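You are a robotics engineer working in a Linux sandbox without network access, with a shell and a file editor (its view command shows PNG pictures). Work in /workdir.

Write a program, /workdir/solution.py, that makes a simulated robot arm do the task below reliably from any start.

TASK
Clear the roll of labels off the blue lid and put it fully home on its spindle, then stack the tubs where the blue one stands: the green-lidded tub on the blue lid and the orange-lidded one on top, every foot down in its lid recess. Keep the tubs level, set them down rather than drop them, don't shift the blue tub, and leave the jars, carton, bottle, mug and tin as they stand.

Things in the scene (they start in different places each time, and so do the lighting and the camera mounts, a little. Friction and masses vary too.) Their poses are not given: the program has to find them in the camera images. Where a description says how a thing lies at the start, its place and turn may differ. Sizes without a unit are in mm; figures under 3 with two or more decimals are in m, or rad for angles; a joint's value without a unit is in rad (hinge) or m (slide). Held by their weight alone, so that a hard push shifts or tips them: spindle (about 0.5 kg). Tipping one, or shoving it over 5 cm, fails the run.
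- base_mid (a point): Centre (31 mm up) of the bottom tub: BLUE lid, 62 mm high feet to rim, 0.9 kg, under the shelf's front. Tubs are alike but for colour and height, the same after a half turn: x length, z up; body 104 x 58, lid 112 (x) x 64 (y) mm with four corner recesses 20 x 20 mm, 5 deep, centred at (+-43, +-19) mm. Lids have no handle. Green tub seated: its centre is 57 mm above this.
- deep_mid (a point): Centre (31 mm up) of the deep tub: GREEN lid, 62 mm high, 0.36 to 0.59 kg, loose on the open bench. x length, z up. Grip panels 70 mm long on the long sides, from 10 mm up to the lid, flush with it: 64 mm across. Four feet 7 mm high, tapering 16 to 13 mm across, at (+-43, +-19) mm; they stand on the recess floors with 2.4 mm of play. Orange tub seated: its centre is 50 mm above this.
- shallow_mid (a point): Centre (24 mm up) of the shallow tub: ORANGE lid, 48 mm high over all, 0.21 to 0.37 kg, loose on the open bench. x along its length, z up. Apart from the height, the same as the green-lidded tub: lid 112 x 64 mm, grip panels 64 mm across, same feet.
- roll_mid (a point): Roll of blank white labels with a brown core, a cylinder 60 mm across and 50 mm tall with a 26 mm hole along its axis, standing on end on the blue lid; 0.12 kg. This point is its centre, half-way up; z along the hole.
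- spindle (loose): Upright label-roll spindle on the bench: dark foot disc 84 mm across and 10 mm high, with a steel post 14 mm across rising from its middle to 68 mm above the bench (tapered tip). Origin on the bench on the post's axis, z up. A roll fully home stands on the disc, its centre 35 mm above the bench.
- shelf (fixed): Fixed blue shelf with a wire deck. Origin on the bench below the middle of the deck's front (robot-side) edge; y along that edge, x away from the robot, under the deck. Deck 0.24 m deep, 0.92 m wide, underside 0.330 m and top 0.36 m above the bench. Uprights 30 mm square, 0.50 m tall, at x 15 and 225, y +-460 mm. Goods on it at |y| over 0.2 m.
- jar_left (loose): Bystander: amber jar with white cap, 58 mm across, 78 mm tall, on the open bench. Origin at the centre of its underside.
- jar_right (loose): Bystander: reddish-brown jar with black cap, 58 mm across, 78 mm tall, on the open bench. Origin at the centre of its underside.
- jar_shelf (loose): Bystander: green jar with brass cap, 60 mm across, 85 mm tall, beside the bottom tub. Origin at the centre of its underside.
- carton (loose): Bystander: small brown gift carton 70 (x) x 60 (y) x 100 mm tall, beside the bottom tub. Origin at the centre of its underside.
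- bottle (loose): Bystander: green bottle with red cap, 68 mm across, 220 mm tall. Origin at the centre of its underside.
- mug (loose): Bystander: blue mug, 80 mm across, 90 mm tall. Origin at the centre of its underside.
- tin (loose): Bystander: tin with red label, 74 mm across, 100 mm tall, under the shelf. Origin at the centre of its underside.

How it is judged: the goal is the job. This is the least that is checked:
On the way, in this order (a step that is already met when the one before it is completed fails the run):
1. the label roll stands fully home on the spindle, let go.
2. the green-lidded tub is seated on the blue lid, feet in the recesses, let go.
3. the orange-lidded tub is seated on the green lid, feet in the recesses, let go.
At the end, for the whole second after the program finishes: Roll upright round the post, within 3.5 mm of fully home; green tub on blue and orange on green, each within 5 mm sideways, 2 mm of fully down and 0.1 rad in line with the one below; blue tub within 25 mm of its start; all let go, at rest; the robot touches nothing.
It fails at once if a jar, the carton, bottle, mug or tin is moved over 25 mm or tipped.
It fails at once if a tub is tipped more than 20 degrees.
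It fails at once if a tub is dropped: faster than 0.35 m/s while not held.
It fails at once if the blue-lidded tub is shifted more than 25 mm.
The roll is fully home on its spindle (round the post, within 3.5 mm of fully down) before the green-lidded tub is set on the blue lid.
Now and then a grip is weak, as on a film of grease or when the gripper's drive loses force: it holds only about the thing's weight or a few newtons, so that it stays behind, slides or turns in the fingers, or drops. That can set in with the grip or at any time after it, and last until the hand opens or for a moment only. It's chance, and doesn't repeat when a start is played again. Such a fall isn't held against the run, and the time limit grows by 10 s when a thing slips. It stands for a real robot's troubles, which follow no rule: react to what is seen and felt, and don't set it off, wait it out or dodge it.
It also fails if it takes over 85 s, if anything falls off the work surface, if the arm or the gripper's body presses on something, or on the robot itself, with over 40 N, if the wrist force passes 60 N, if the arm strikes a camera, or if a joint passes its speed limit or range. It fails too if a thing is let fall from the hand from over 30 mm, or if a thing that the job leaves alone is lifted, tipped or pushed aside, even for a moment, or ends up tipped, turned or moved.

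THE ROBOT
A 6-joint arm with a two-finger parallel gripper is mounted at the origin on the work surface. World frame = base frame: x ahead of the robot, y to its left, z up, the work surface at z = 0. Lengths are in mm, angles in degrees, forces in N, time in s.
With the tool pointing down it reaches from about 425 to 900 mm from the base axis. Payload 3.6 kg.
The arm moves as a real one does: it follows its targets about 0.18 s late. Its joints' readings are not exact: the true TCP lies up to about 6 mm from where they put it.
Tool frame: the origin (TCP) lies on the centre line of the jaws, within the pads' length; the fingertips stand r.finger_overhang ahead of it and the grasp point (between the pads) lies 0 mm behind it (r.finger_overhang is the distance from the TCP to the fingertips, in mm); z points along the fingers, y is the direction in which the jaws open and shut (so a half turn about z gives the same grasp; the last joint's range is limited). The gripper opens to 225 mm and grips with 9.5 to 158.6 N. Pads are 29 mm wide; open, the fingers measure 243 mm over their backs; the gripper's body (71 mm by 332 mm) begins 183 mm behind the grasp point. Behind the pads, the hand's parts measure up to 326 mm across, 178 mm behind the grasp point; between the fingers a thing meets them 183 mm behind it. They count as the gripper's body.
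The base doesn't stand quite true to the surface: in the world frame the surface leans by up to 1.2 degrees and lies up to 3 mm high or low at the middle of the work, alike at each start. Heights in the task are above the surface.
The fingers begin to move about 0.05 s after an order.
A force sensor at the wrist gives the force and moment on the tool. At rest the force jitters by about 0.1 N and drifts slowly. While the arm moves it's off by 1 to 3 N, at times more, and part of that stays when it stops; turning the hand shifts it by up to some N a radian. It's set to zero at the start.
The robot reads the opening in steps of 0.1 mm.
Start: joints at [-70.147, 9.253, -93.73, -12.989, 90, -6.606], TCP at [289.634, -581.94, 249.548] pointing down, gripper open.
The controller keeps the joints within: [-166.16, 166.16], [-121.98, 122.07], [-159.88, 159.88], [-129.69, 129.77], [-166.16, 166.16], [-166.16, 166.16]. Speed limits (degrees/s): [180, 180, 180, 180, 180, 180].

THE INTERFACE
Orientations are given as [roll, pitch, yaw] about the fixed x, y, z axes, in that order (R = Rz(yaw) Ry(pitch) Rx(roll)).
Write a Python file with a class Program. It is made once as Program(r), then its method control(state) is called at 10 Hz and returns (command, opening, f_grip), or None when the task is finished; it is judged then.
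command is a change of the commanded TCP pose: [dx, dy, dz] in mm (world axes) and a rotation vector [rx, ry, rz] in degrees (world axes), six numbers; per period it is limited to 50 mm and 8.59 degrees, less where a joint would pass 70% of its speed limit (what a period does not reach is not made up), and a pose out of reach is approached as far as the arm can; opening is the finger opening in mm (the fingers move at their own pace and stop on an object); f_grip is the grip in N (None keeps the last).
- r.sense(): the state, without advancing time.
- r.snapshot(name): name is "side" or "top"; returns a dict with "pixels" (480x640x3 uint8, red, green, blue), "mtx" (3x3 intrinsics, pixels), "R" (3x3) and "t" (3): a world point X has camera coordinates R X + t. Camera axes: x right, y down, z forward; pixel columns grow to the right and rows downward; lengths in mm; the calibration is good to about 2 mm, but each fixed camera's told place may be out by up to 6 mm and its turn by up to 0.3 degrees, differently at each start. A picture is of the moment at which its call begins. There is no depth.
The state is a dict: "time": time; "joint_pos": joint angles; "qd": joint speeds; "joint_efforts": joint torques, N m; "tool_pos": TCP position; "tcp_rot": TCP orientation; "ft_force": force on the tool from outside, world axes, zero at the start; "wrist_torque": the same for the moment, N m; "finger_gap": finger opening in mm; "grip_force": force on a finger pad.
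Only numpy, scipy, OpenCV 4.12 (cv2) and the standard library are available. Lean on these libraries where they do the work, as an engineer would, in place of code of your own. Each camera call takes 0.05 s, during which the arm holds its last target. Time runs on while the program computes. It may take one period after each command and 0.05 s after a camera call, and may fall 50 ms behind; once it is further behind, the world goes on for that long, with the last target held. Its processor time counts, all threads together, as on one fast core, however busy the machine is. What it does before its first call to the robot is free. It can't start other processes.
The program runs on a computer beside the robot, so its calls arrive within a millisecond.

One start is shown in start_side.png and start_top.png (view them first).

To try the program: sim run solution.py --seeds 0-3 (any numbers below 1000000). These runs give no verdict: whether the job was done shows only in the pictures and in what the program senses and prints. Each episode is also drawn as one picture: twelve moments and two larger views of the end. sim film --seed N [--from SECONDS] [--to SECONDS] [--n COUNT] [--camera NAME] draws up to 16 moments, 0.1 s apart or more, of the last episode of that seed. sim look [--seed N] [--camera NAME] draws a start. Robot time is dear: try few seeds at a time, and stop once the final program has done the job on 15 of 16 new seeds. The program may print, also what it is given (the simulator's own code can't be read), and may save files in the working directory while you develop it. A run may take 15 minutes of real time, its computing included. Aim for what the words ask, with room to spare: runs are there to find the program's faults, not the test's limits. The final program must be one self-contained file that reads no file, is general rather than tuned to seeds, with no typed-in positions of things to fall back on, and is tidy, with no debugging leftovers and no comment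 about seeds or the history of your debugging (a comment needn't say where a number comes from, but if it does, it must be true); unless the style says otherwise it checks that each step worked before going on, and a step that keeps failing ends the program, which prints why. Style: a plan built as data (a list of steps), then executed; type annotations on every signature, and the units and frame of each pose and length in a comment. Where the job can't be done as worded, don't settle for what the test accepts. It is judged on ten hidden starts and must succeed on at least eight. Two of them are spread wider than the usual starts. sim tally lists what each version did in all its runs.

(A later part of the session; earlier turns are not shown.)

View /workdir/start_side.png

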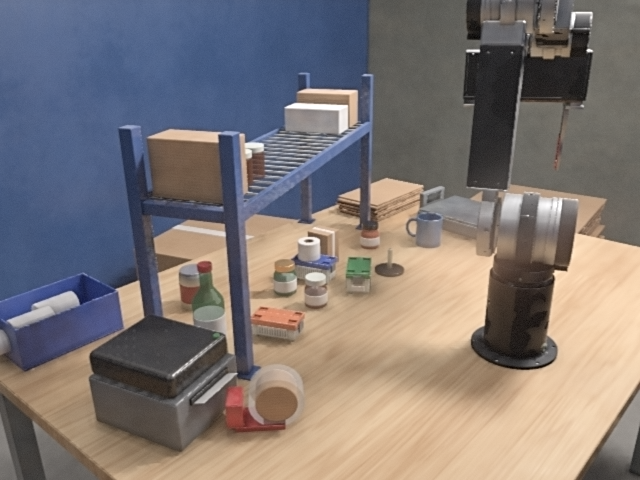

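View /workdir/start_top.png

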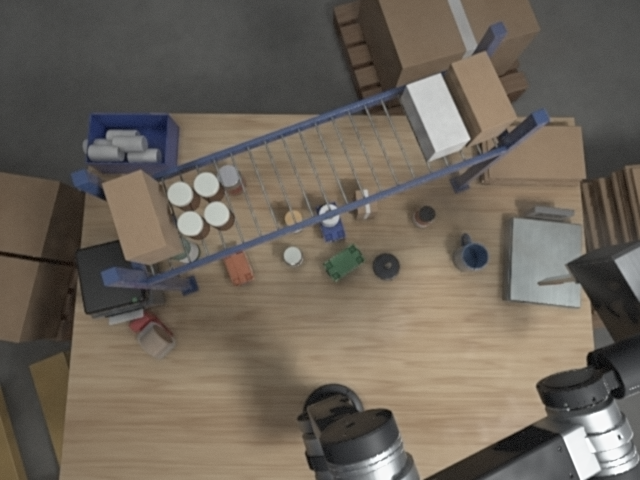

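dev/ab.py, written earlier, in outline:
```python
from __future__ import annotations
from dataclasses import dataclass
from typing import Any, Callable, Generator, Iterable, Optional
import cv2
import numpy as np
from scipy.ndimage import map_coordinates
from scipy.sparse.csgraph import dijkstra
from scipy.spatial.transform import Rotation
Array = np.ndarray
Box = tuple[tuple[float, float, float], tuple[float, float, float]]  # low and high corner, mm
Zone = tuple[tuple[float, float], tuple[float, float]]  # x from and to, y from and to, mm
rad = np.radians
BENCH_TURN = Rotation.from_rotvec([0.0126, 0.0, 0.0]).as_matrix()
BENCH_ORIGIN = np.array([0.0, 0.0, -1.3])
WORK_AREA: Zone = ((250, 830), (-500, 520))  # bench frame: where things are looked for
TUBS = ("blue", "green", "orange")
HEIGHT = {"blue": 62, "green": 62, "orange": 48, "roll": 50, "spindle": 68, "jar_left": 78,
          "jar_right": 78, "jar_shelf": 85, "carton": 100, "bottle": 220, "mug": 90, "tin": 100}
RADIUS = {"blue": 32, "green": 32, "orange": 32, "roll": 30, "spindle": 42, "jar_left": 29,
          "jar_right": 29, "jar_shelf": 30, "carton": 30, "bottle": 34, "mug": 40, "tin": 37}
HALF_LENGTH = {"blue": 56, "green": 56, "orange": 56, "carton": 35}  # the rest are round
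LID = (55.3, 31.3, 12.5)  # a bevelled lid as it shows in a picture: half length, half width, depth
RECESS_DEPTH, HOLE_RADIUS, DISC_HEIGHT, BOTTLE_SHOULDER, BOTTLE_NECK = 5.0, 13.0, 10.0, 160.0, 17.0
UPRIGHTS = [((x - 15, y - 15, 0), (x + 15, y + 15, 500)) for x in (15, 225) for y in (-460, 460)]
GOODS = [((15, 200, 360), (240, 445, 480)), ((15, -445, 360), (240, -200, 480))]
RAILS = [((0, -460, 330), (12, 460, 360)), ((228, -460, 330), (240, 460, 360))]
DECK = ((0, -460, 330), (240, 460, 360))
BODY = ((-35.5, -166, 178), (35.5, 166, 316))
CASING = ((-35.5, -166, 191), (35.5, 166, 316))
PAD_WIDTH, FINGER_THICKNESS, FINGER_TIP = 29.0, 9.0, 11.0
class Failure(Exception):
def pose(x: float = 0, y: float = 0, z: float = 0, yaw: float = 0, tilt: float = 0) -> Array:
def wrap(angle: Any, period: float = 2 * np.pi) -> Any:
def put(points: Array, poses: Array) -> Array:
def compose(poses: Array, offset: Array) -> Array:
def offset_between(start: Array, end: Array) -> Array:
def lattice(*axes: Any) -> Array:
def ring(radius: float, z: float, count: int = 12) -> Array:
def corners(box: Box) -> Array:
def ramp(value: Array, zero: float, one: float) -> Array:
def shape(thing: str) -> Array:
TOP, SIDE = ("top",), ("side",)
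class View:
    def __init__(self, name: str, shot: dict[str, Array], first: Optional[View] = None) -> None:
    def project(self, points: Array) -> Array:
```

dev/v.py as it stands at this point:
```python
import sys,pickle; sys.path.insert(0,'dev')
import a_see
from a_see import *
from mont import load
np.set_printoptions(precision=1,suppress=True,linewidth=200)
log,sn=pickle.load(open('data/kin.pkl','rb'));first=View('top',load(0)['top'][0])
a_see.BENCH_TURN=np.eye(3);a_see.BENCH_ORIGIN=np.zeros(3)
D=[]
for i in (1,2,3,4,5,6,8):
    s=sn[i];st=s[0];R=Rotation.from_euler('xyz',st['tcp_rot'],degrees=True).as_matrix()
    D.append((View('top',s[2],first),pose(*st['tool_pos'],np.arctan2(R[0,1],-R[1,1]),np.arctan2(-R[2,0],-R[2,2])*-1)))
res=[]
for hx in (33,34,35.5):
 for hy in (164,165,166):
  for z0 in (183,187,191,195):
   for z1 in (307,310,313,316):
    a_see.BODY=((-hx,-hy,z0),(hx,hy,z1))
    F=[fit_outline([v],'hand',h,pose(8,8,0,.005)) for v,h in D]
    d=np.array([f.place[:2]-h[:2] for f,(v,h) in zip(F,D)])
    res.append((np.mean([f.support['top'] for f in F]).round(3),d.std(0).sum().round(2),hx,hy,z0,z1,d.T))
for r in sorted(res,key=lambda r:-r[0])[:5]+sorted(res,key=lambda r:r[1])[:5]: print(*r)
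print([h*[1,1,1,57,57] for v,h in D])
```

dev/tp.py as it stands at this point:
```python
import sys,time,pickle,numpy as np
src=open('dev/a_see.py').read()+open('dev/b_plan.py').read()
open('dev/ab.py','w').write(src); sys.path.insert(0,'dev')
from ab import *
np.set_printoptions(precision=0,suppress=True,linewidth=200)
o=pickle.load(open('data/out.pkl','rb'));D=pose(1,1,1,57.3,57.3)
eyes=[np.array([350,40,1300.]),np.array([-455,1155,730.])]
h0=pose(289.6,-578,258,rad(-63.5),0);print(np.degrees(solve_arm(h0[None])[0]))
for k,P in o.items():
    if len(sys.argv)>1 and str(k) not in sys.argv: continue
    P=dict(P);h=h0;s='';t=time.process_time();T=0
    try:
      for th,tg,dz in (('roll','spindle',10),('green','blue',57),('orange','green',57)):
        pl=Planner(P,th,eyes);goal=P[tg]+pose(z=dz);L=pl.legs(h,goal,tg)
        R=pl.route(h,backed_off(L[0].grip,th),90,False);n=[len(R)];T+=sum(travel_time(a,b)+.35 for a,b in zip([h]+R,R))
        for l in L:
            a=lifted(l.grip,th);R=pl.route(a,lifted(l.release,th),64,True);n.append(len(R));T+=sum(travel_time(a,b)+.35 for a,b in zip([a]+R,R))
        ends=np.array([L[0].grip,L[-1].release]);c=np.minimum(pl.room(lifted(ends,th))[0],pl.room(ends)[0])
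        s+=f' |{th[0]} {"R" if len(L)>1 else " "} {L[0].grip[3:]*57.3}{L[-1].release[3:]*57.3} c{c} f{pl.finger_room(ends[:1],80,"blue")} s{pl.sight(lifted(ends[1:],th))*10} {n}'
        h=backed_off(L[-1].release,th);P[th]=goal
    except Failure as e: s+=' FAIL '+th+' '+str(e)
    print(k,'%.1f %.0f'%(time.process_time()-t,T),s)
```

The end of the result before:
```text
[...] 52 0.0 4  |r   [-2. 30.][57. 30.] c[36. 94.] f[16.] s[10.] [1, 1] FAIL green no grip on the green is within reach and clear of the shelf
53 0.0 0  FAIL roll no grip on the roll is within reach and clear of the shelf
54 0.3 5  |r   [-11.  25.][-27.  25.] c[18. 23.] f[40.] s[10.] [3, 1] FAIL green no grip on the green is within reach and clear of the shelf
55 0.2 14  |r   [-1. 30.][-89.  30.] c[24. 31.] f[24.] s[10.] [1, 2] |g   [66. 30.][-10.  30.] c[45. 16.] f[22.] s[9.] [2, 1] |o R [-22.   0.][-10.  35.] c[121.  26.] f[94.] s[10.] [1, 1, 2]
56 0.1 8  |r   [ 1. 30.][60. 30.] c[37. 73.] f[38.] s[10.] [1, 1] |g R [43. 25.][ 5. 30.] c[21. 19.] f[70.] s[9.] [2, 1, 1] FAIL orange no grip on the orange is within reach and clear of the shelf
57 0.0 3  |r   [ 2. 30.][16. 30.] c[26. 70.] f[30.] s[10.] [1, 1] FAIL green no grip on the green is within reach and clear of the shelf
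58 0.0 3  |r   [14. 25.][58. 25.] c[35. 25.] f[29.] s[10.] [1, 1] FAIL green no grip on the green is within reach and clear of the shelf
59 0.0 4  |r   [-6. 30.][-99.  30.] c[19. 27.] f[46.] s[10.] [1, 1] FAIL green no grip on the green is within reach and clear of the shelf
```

```bash
cd /workdir; cat > dev/v.py <<'E'
import sys,pickle; sys.path.insert(0,'dev')
from ab import *
np.set_printoptions(precision=0,suppress=True,linewidth=220)
o=pickle.load(open('data/out.pkl','rb'))
T=np.arange(10,50,4.)
print(T)
for k in (3,4,12,24,36,13,15,34,46,48,53,58):
    P=o[k];pl=Planner(P,'green',[]);b=P['blue'].copy();b[3]=wrap(b[3],np.pi)
    print(k,b*[1,1,1,57,0],offset_between(P['shelf'],b)*[1,1,0,57,0])
    for dx in (0,-25):
      s=''
      for z in (57+30,114+26+13):
        H=compose(b[None],lattice(dx,0,z,0,rad(T)));q,balls=solve_arm(H)
        c=distance_to(pl.tall,put(BODY_POINTS,H)).min(1)
        s+=f' z{z} c{c} m{joint_margin(q)}'
      print('  ',dx,s)
H=lattice(650,0,90,0,rad(T));print(np.degrees(solve_arm(H)[0]),solve_arm(H)[1][:,8])
E
python3 dev/v.py
```

```text
[10. 14. 18. 22. 26. 30. 34. 38. 42. 46.]
3 [634. -23.   0. -11.  -0.] [ 20. -15.   0. -13.  -0.]
   0  z87 c[ 0.  0.  0.  1. 17. 34. 50. 66. 82. 97.] m[ 33.  28.  23.  19.  16.   9.  -5. -18. -31. -42.] z153 c[ 0.  0.  0.  0.  0.  5. 14. 26. 38. 51.] m[ 38.  33.  28.  23.  19.  15.  11.  -1. -16. -29.]
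   -25  z87 c[  0.   0.   8.  23.  39.  55.  70.  85. 100. 114.] m[ 29.  24.  20.  15.  12.   4. -11. -25. -38. -49.] z153 c[ 0.  0.  0.  0. 11. 23. 36. 48. 60. 72.] m[ 34.  29.  24.  19.  15.  11.   7.  -6. -22. -37.]
4 [655. -32.   0.  -7.  -0.] [20. -2.  0. -8. -0.]
   0  z87 c[  0.   0.   0.  15.  32.  47.  64.  79.  94. 108.] m[ 36.  31.  27.  23.  19.  12.  -1. -14. -26. -36.] z153 c[ 0.  0.  0.  0.  3. 15. 28. 40. 53. 65.] m[ 41.  36.  31.  26.  22.  18.  15.   2. -11. -24.]
   -25  z87 c[  0.   6.  22.  38.  54.  69.  84.  98. 112. 126.] m[ 32.  27.  23.  19.  15.   8.  -6. -20. -33. -44.] z153 c[ 0.  0.  2. 15. 27. 39. 51. 64. 76. 88.] m[ 38.  32.  27.  22.  18.  14.  10.  -2. -17. -31.]
12 [672. -87.   0.   9.   0.] [ 29. -82.   0.  11.   0.]
   0  z87 c[ 0.  0.  0.  1. 15. 32. 49. 65. 80. 96.] m[ 41.  36.  31.  27.  24.  20.  11.   0. -11. -21.] z153 c[ 0.  0.  0.  0.  0.  3. 13. 24. 37. 49.] m[46. 40. 36. 31. 27. 23. 19. 15.  3. -8.]
   -25  z87 c[  0.   0.   6.  22.  37.  53.  69.  84.  99. 113.] m[ 37.  32.  28.  23.  20.  16.   8.  -4. -15. -26.] z153 c[ 0.  0.  0.  0.  9. 22. 34. 46. 59. 71.] m[ 42.  37.  32.  27.  23.  19.  15.  12.   1. -12.]
24 [663.  15.   0. -10.  -0.] [ 27.  21.   0. -10.  -0.]
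   0  z87 c[  0.   0.   0.   4.  21.  38.  53.  70.  85. 100.] m[ 38.  33.  28.  24.  21.  14.   2. -11. -22. -32.] z153 c[ 0.  0.  0.  0.  0.  6. 17. 29. 42. 54.] m[ 43.  37.  32.  28.  24.  20.  16.   4.  -8. -21.]
   -25  z87 c[  0.   0.  11.  27.  43.  59.  74.  89. 103. 117.] m[ 34.  29.  24.  20.  17.  10.  -3. -16. -28. -39.] z153 c[ 0.  0.  0.  3. 15. 27. 40. 52. 64. 77.] m[ 39.  34.  29.  24.  20.  16.  12.   1. -13. -27.]
36 [664.  -7.   0.   9.   0.] [29. 13.  0. 10.  0.]
   0  z87 c[ 0.  0.  0.  2. 19. 36. 52. 68. 83. 99.] m[ 38.  33.  28.  24.  21.  17.   5.  -8. -20. -30.] z153 c[ 0.  0.  0.  0.  0.  5. 15. 28. 40. 53.] m[ 43.  38.  33.  28.  24.  19.  16.   8.  -5. -18.]
   -25  z87 c[  0.   0.  10.  25.  41.  57.  72.  88. 102. 116.] m[ 34.  29.  24.  20.  16.  13.   0. -13. -26. -37.] z153 c[ 0.  0.  0.  1. 13. 26. 38. 50. 63. 75.] m[ 39.  34.  29.  24.  20.  16.  12.   5.  -9. -23.]
13 [586. 136.   0. -17.  -0.] [ 20. 100.   0. -11.  -0.]
   0  z87 c[ 0.  0.  0.  8. 25. 41. 57. 73. 88. 90.] m[ 29.  25.  21.  17.  14.  11.   3.  -9. -20. -30.] z153 c[ 0.  0.  0.  0.  0.  8. 20. 33. 45. 58.] m[ 35.  30.  26.  22.  18.  14.  11.   9.  -3. -15.]
   -25  z87 c[ 0.  0. 15. 30. 46. 62. 77. 92. 88. 82.] m[ 26.  22.  18.  14.  11.   8.   1. -12. -24. -34.] z153 c[ 0.  0.  0.  7. 19. 31. 44. 56. 68. 80.] m[ 32.  27.  23.  19.  15.  11.   8.   6.  -5. -18.]
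15 [561. -66.   0.  -4.   0.] [ 25. -47.   0.  -6.   0.]
   0  z87 c[  0.   0.   0.  17.  33.  49.  65.  80.  95. 109.] m[ 22.  17.  12.   8.   4.  -5. -20. -20. -20. -20.] z153 c[ 0.  0.  0.  0.  4. 16. 29. 41. 54. 66.] m[ 28.  23.  18.  13.   8.   3. -38. -25. -20. -20.]
   -25  z87 c[  0.   7.  23.  39.  55.  70.  86. 100. 114. 127.] m[ 19.  14.   9.   4.  -1. -29. -20. -20. -20. -20.] z153 c[ 0.  0.  3. 16. 28. 41. 53. 65. 77. 90.] m[ 25.  20.  15.  10.   5. -47. -43. -29. -20. -20.]
34 [551.  30.   0.  28.  -0.] [25. 75.  0. 13. -0.]
   0  z87 c[ 0.  0.  0.  1. 13. 30. 47. 63. 79. 94.] m[ 22.  17.  13.   9.   4.   1. -37. -26. -20. -20.] z153 c[ 0.  0.  0.  0.  0.  1. 11. 23. 35. 47.] m[ 28.  23.  19.  14.  10.   6. -41. -48. -44. -33.]
   -25  z87 c[  0.   0.   3.  20.  35.  51.  67.  82.  97. 111.] m[ 18.  14.  10.   5.   1. -50. -42. -31. -20. -20.] z153 c[ 0.  0.  0.  0.  7. 19. 32. 44. 56. 69.] m[ 25.  21.  16.  12.   8. -30. -34. -39. -46. -46.]
46 [566.  45.   0.  -6.  -0.] [28. 45.  0.  4. -0.]
   0  z87 c[  0.   0.   2.  19.  35.  51.  67.  82.  97. 111.] m[ 23.  18.  13.   9.   5.  -5. -23. -20. -20. -20.] z153 c[ 0.  0.  0.  0.  6. 18. 31. 44. 56. 69.] m[ 29.  23.  18.  13.   9.   4.   0. -21. -20. -20.]
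   -25  z87 c[  0.  10.  25.  41.  57.  72.  87. 102. 115. 128.] m[ 19.  14.   9.   5.   0. -26. -20. -20. -20. -20.] z153 c[ 0.  0.  6. 18. 30. 43. 55. 67. 80. 92.] m[ 25.  20.  15.  10.   5. -50. -38. -23. -20. -20.]
48 [553. 102.  -0.   8.  -0.] [33. 58. -0. -1. -0.]
   0  z87 c[  0.   0.   7.  24.  39.  56.  71.  87. 101. 115.] m[ 22.  17.  12.   7.   3.  -7. -20. -20. -20. -20.] z153 c[ 0.  0.  0.  0. 11. 24. 36. 49. 61. 74.] m[ 28.  22.  17.  12.   7.   3. -37. -23. -20. -20.]
   -25  z87 c[  0.  14.  30.  46.  62.  77.  92. 106. 120. 132.] m[ 18.  13.   8.   3. -40. -27. -20. -20. -20. -20.] z153 c[ 0.  0. 11. 24. 36. 48. 61. 73. 85. 97.] m[ 24.  19.  14.   9. -40. -49. -41. -25. -20. -20.]
53 [550.  46.   0.  14.  -0.] [18. 44.  0.  7. -0.]
   0  z87 c[  0.   0.   5.  21.  37.  53.  69.  84.  99. 113.] m[ 20.  16.  11.   6.   2. -32. -20. -20. -20. -20.] z153 c[ 0.  0.  0.  0.  9. 21. 34. 46. 59. 71.] m[ 27.  22.  17.  12.   7. -46. -45. -33. -20. -20.]
   -25  z87 c[  0.  12.  27.  44.  60.  75.  90. 104. 117. 130.] m[ 17.  12.   7.   2. -47. -35. -20. -20. -20. -20.] z153 c[ 0.  0.  8. 21. 33. 46. 58. 70. 82. 94.] m[ 24.  19.  14.   9. -34. -40. -49. -39. -21. -20.]
58 [577. -41.   0.  29.  -0.] [ 19. -57.   0.  15.  -0.]
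   0  z87 c[ 0.  0.  0.  0. 12. 29. 46. 61. 77. 92.] m[ 27.  23.  19.  15.  11.   8.   5.   2.  -2. -14.] z153 c[ 0.  0.  0.  0.  0.  0. 11. 22. 34. 46.] m[33. 28. 24. 20. 16. 13.  9.  6.  3. -0.]
   -25  z87 c[  0.   0.   2.  19.  34.  50.  66.  81.  95. 109.] m[ 24.  20.  16.  12.   9.   5.   2.  -1. -36. -28.] z153 c[ 0.  0.  0.  0.  6. 18. 30. 43. 55. 67.] m[ 30.  26.  22.  18.  14.  11.   7.   4. -40. -45.]
[[  -8.   18. -124.  -62.   92.   -8.]
 [  -8.   18. -129.  -71.   93.   -8.]
 [  -9.   20. -134.  -82.   93.   -8.]
 [  -9.   23. -138.  -93.   94.   -8.]
 [ -10.   27. -142. -105.   95.   -8.]
 [ -10.   33. -145. -117.   96.   -8.]
 [ -10.   40. -147. -131.   96.   -8.]
 [ -11.   48. -149. -144.   97.   -8.]
 [ -12.   56. -149. -156.   98.   -8.]
 [ -12.   63. -148. -167.   99.   -8.]] [[341. -32. 420.]
 [318. -31. 399.]
 [297. -31. 375.]
 [278. -30. 351.]
 [260. -30. 325.]
 [244. -29. 298.]
 [230. -29. 270.]
 [218. -29. 241.]
 [208. -30. 211.]
 [200. -30. 181.]]
```

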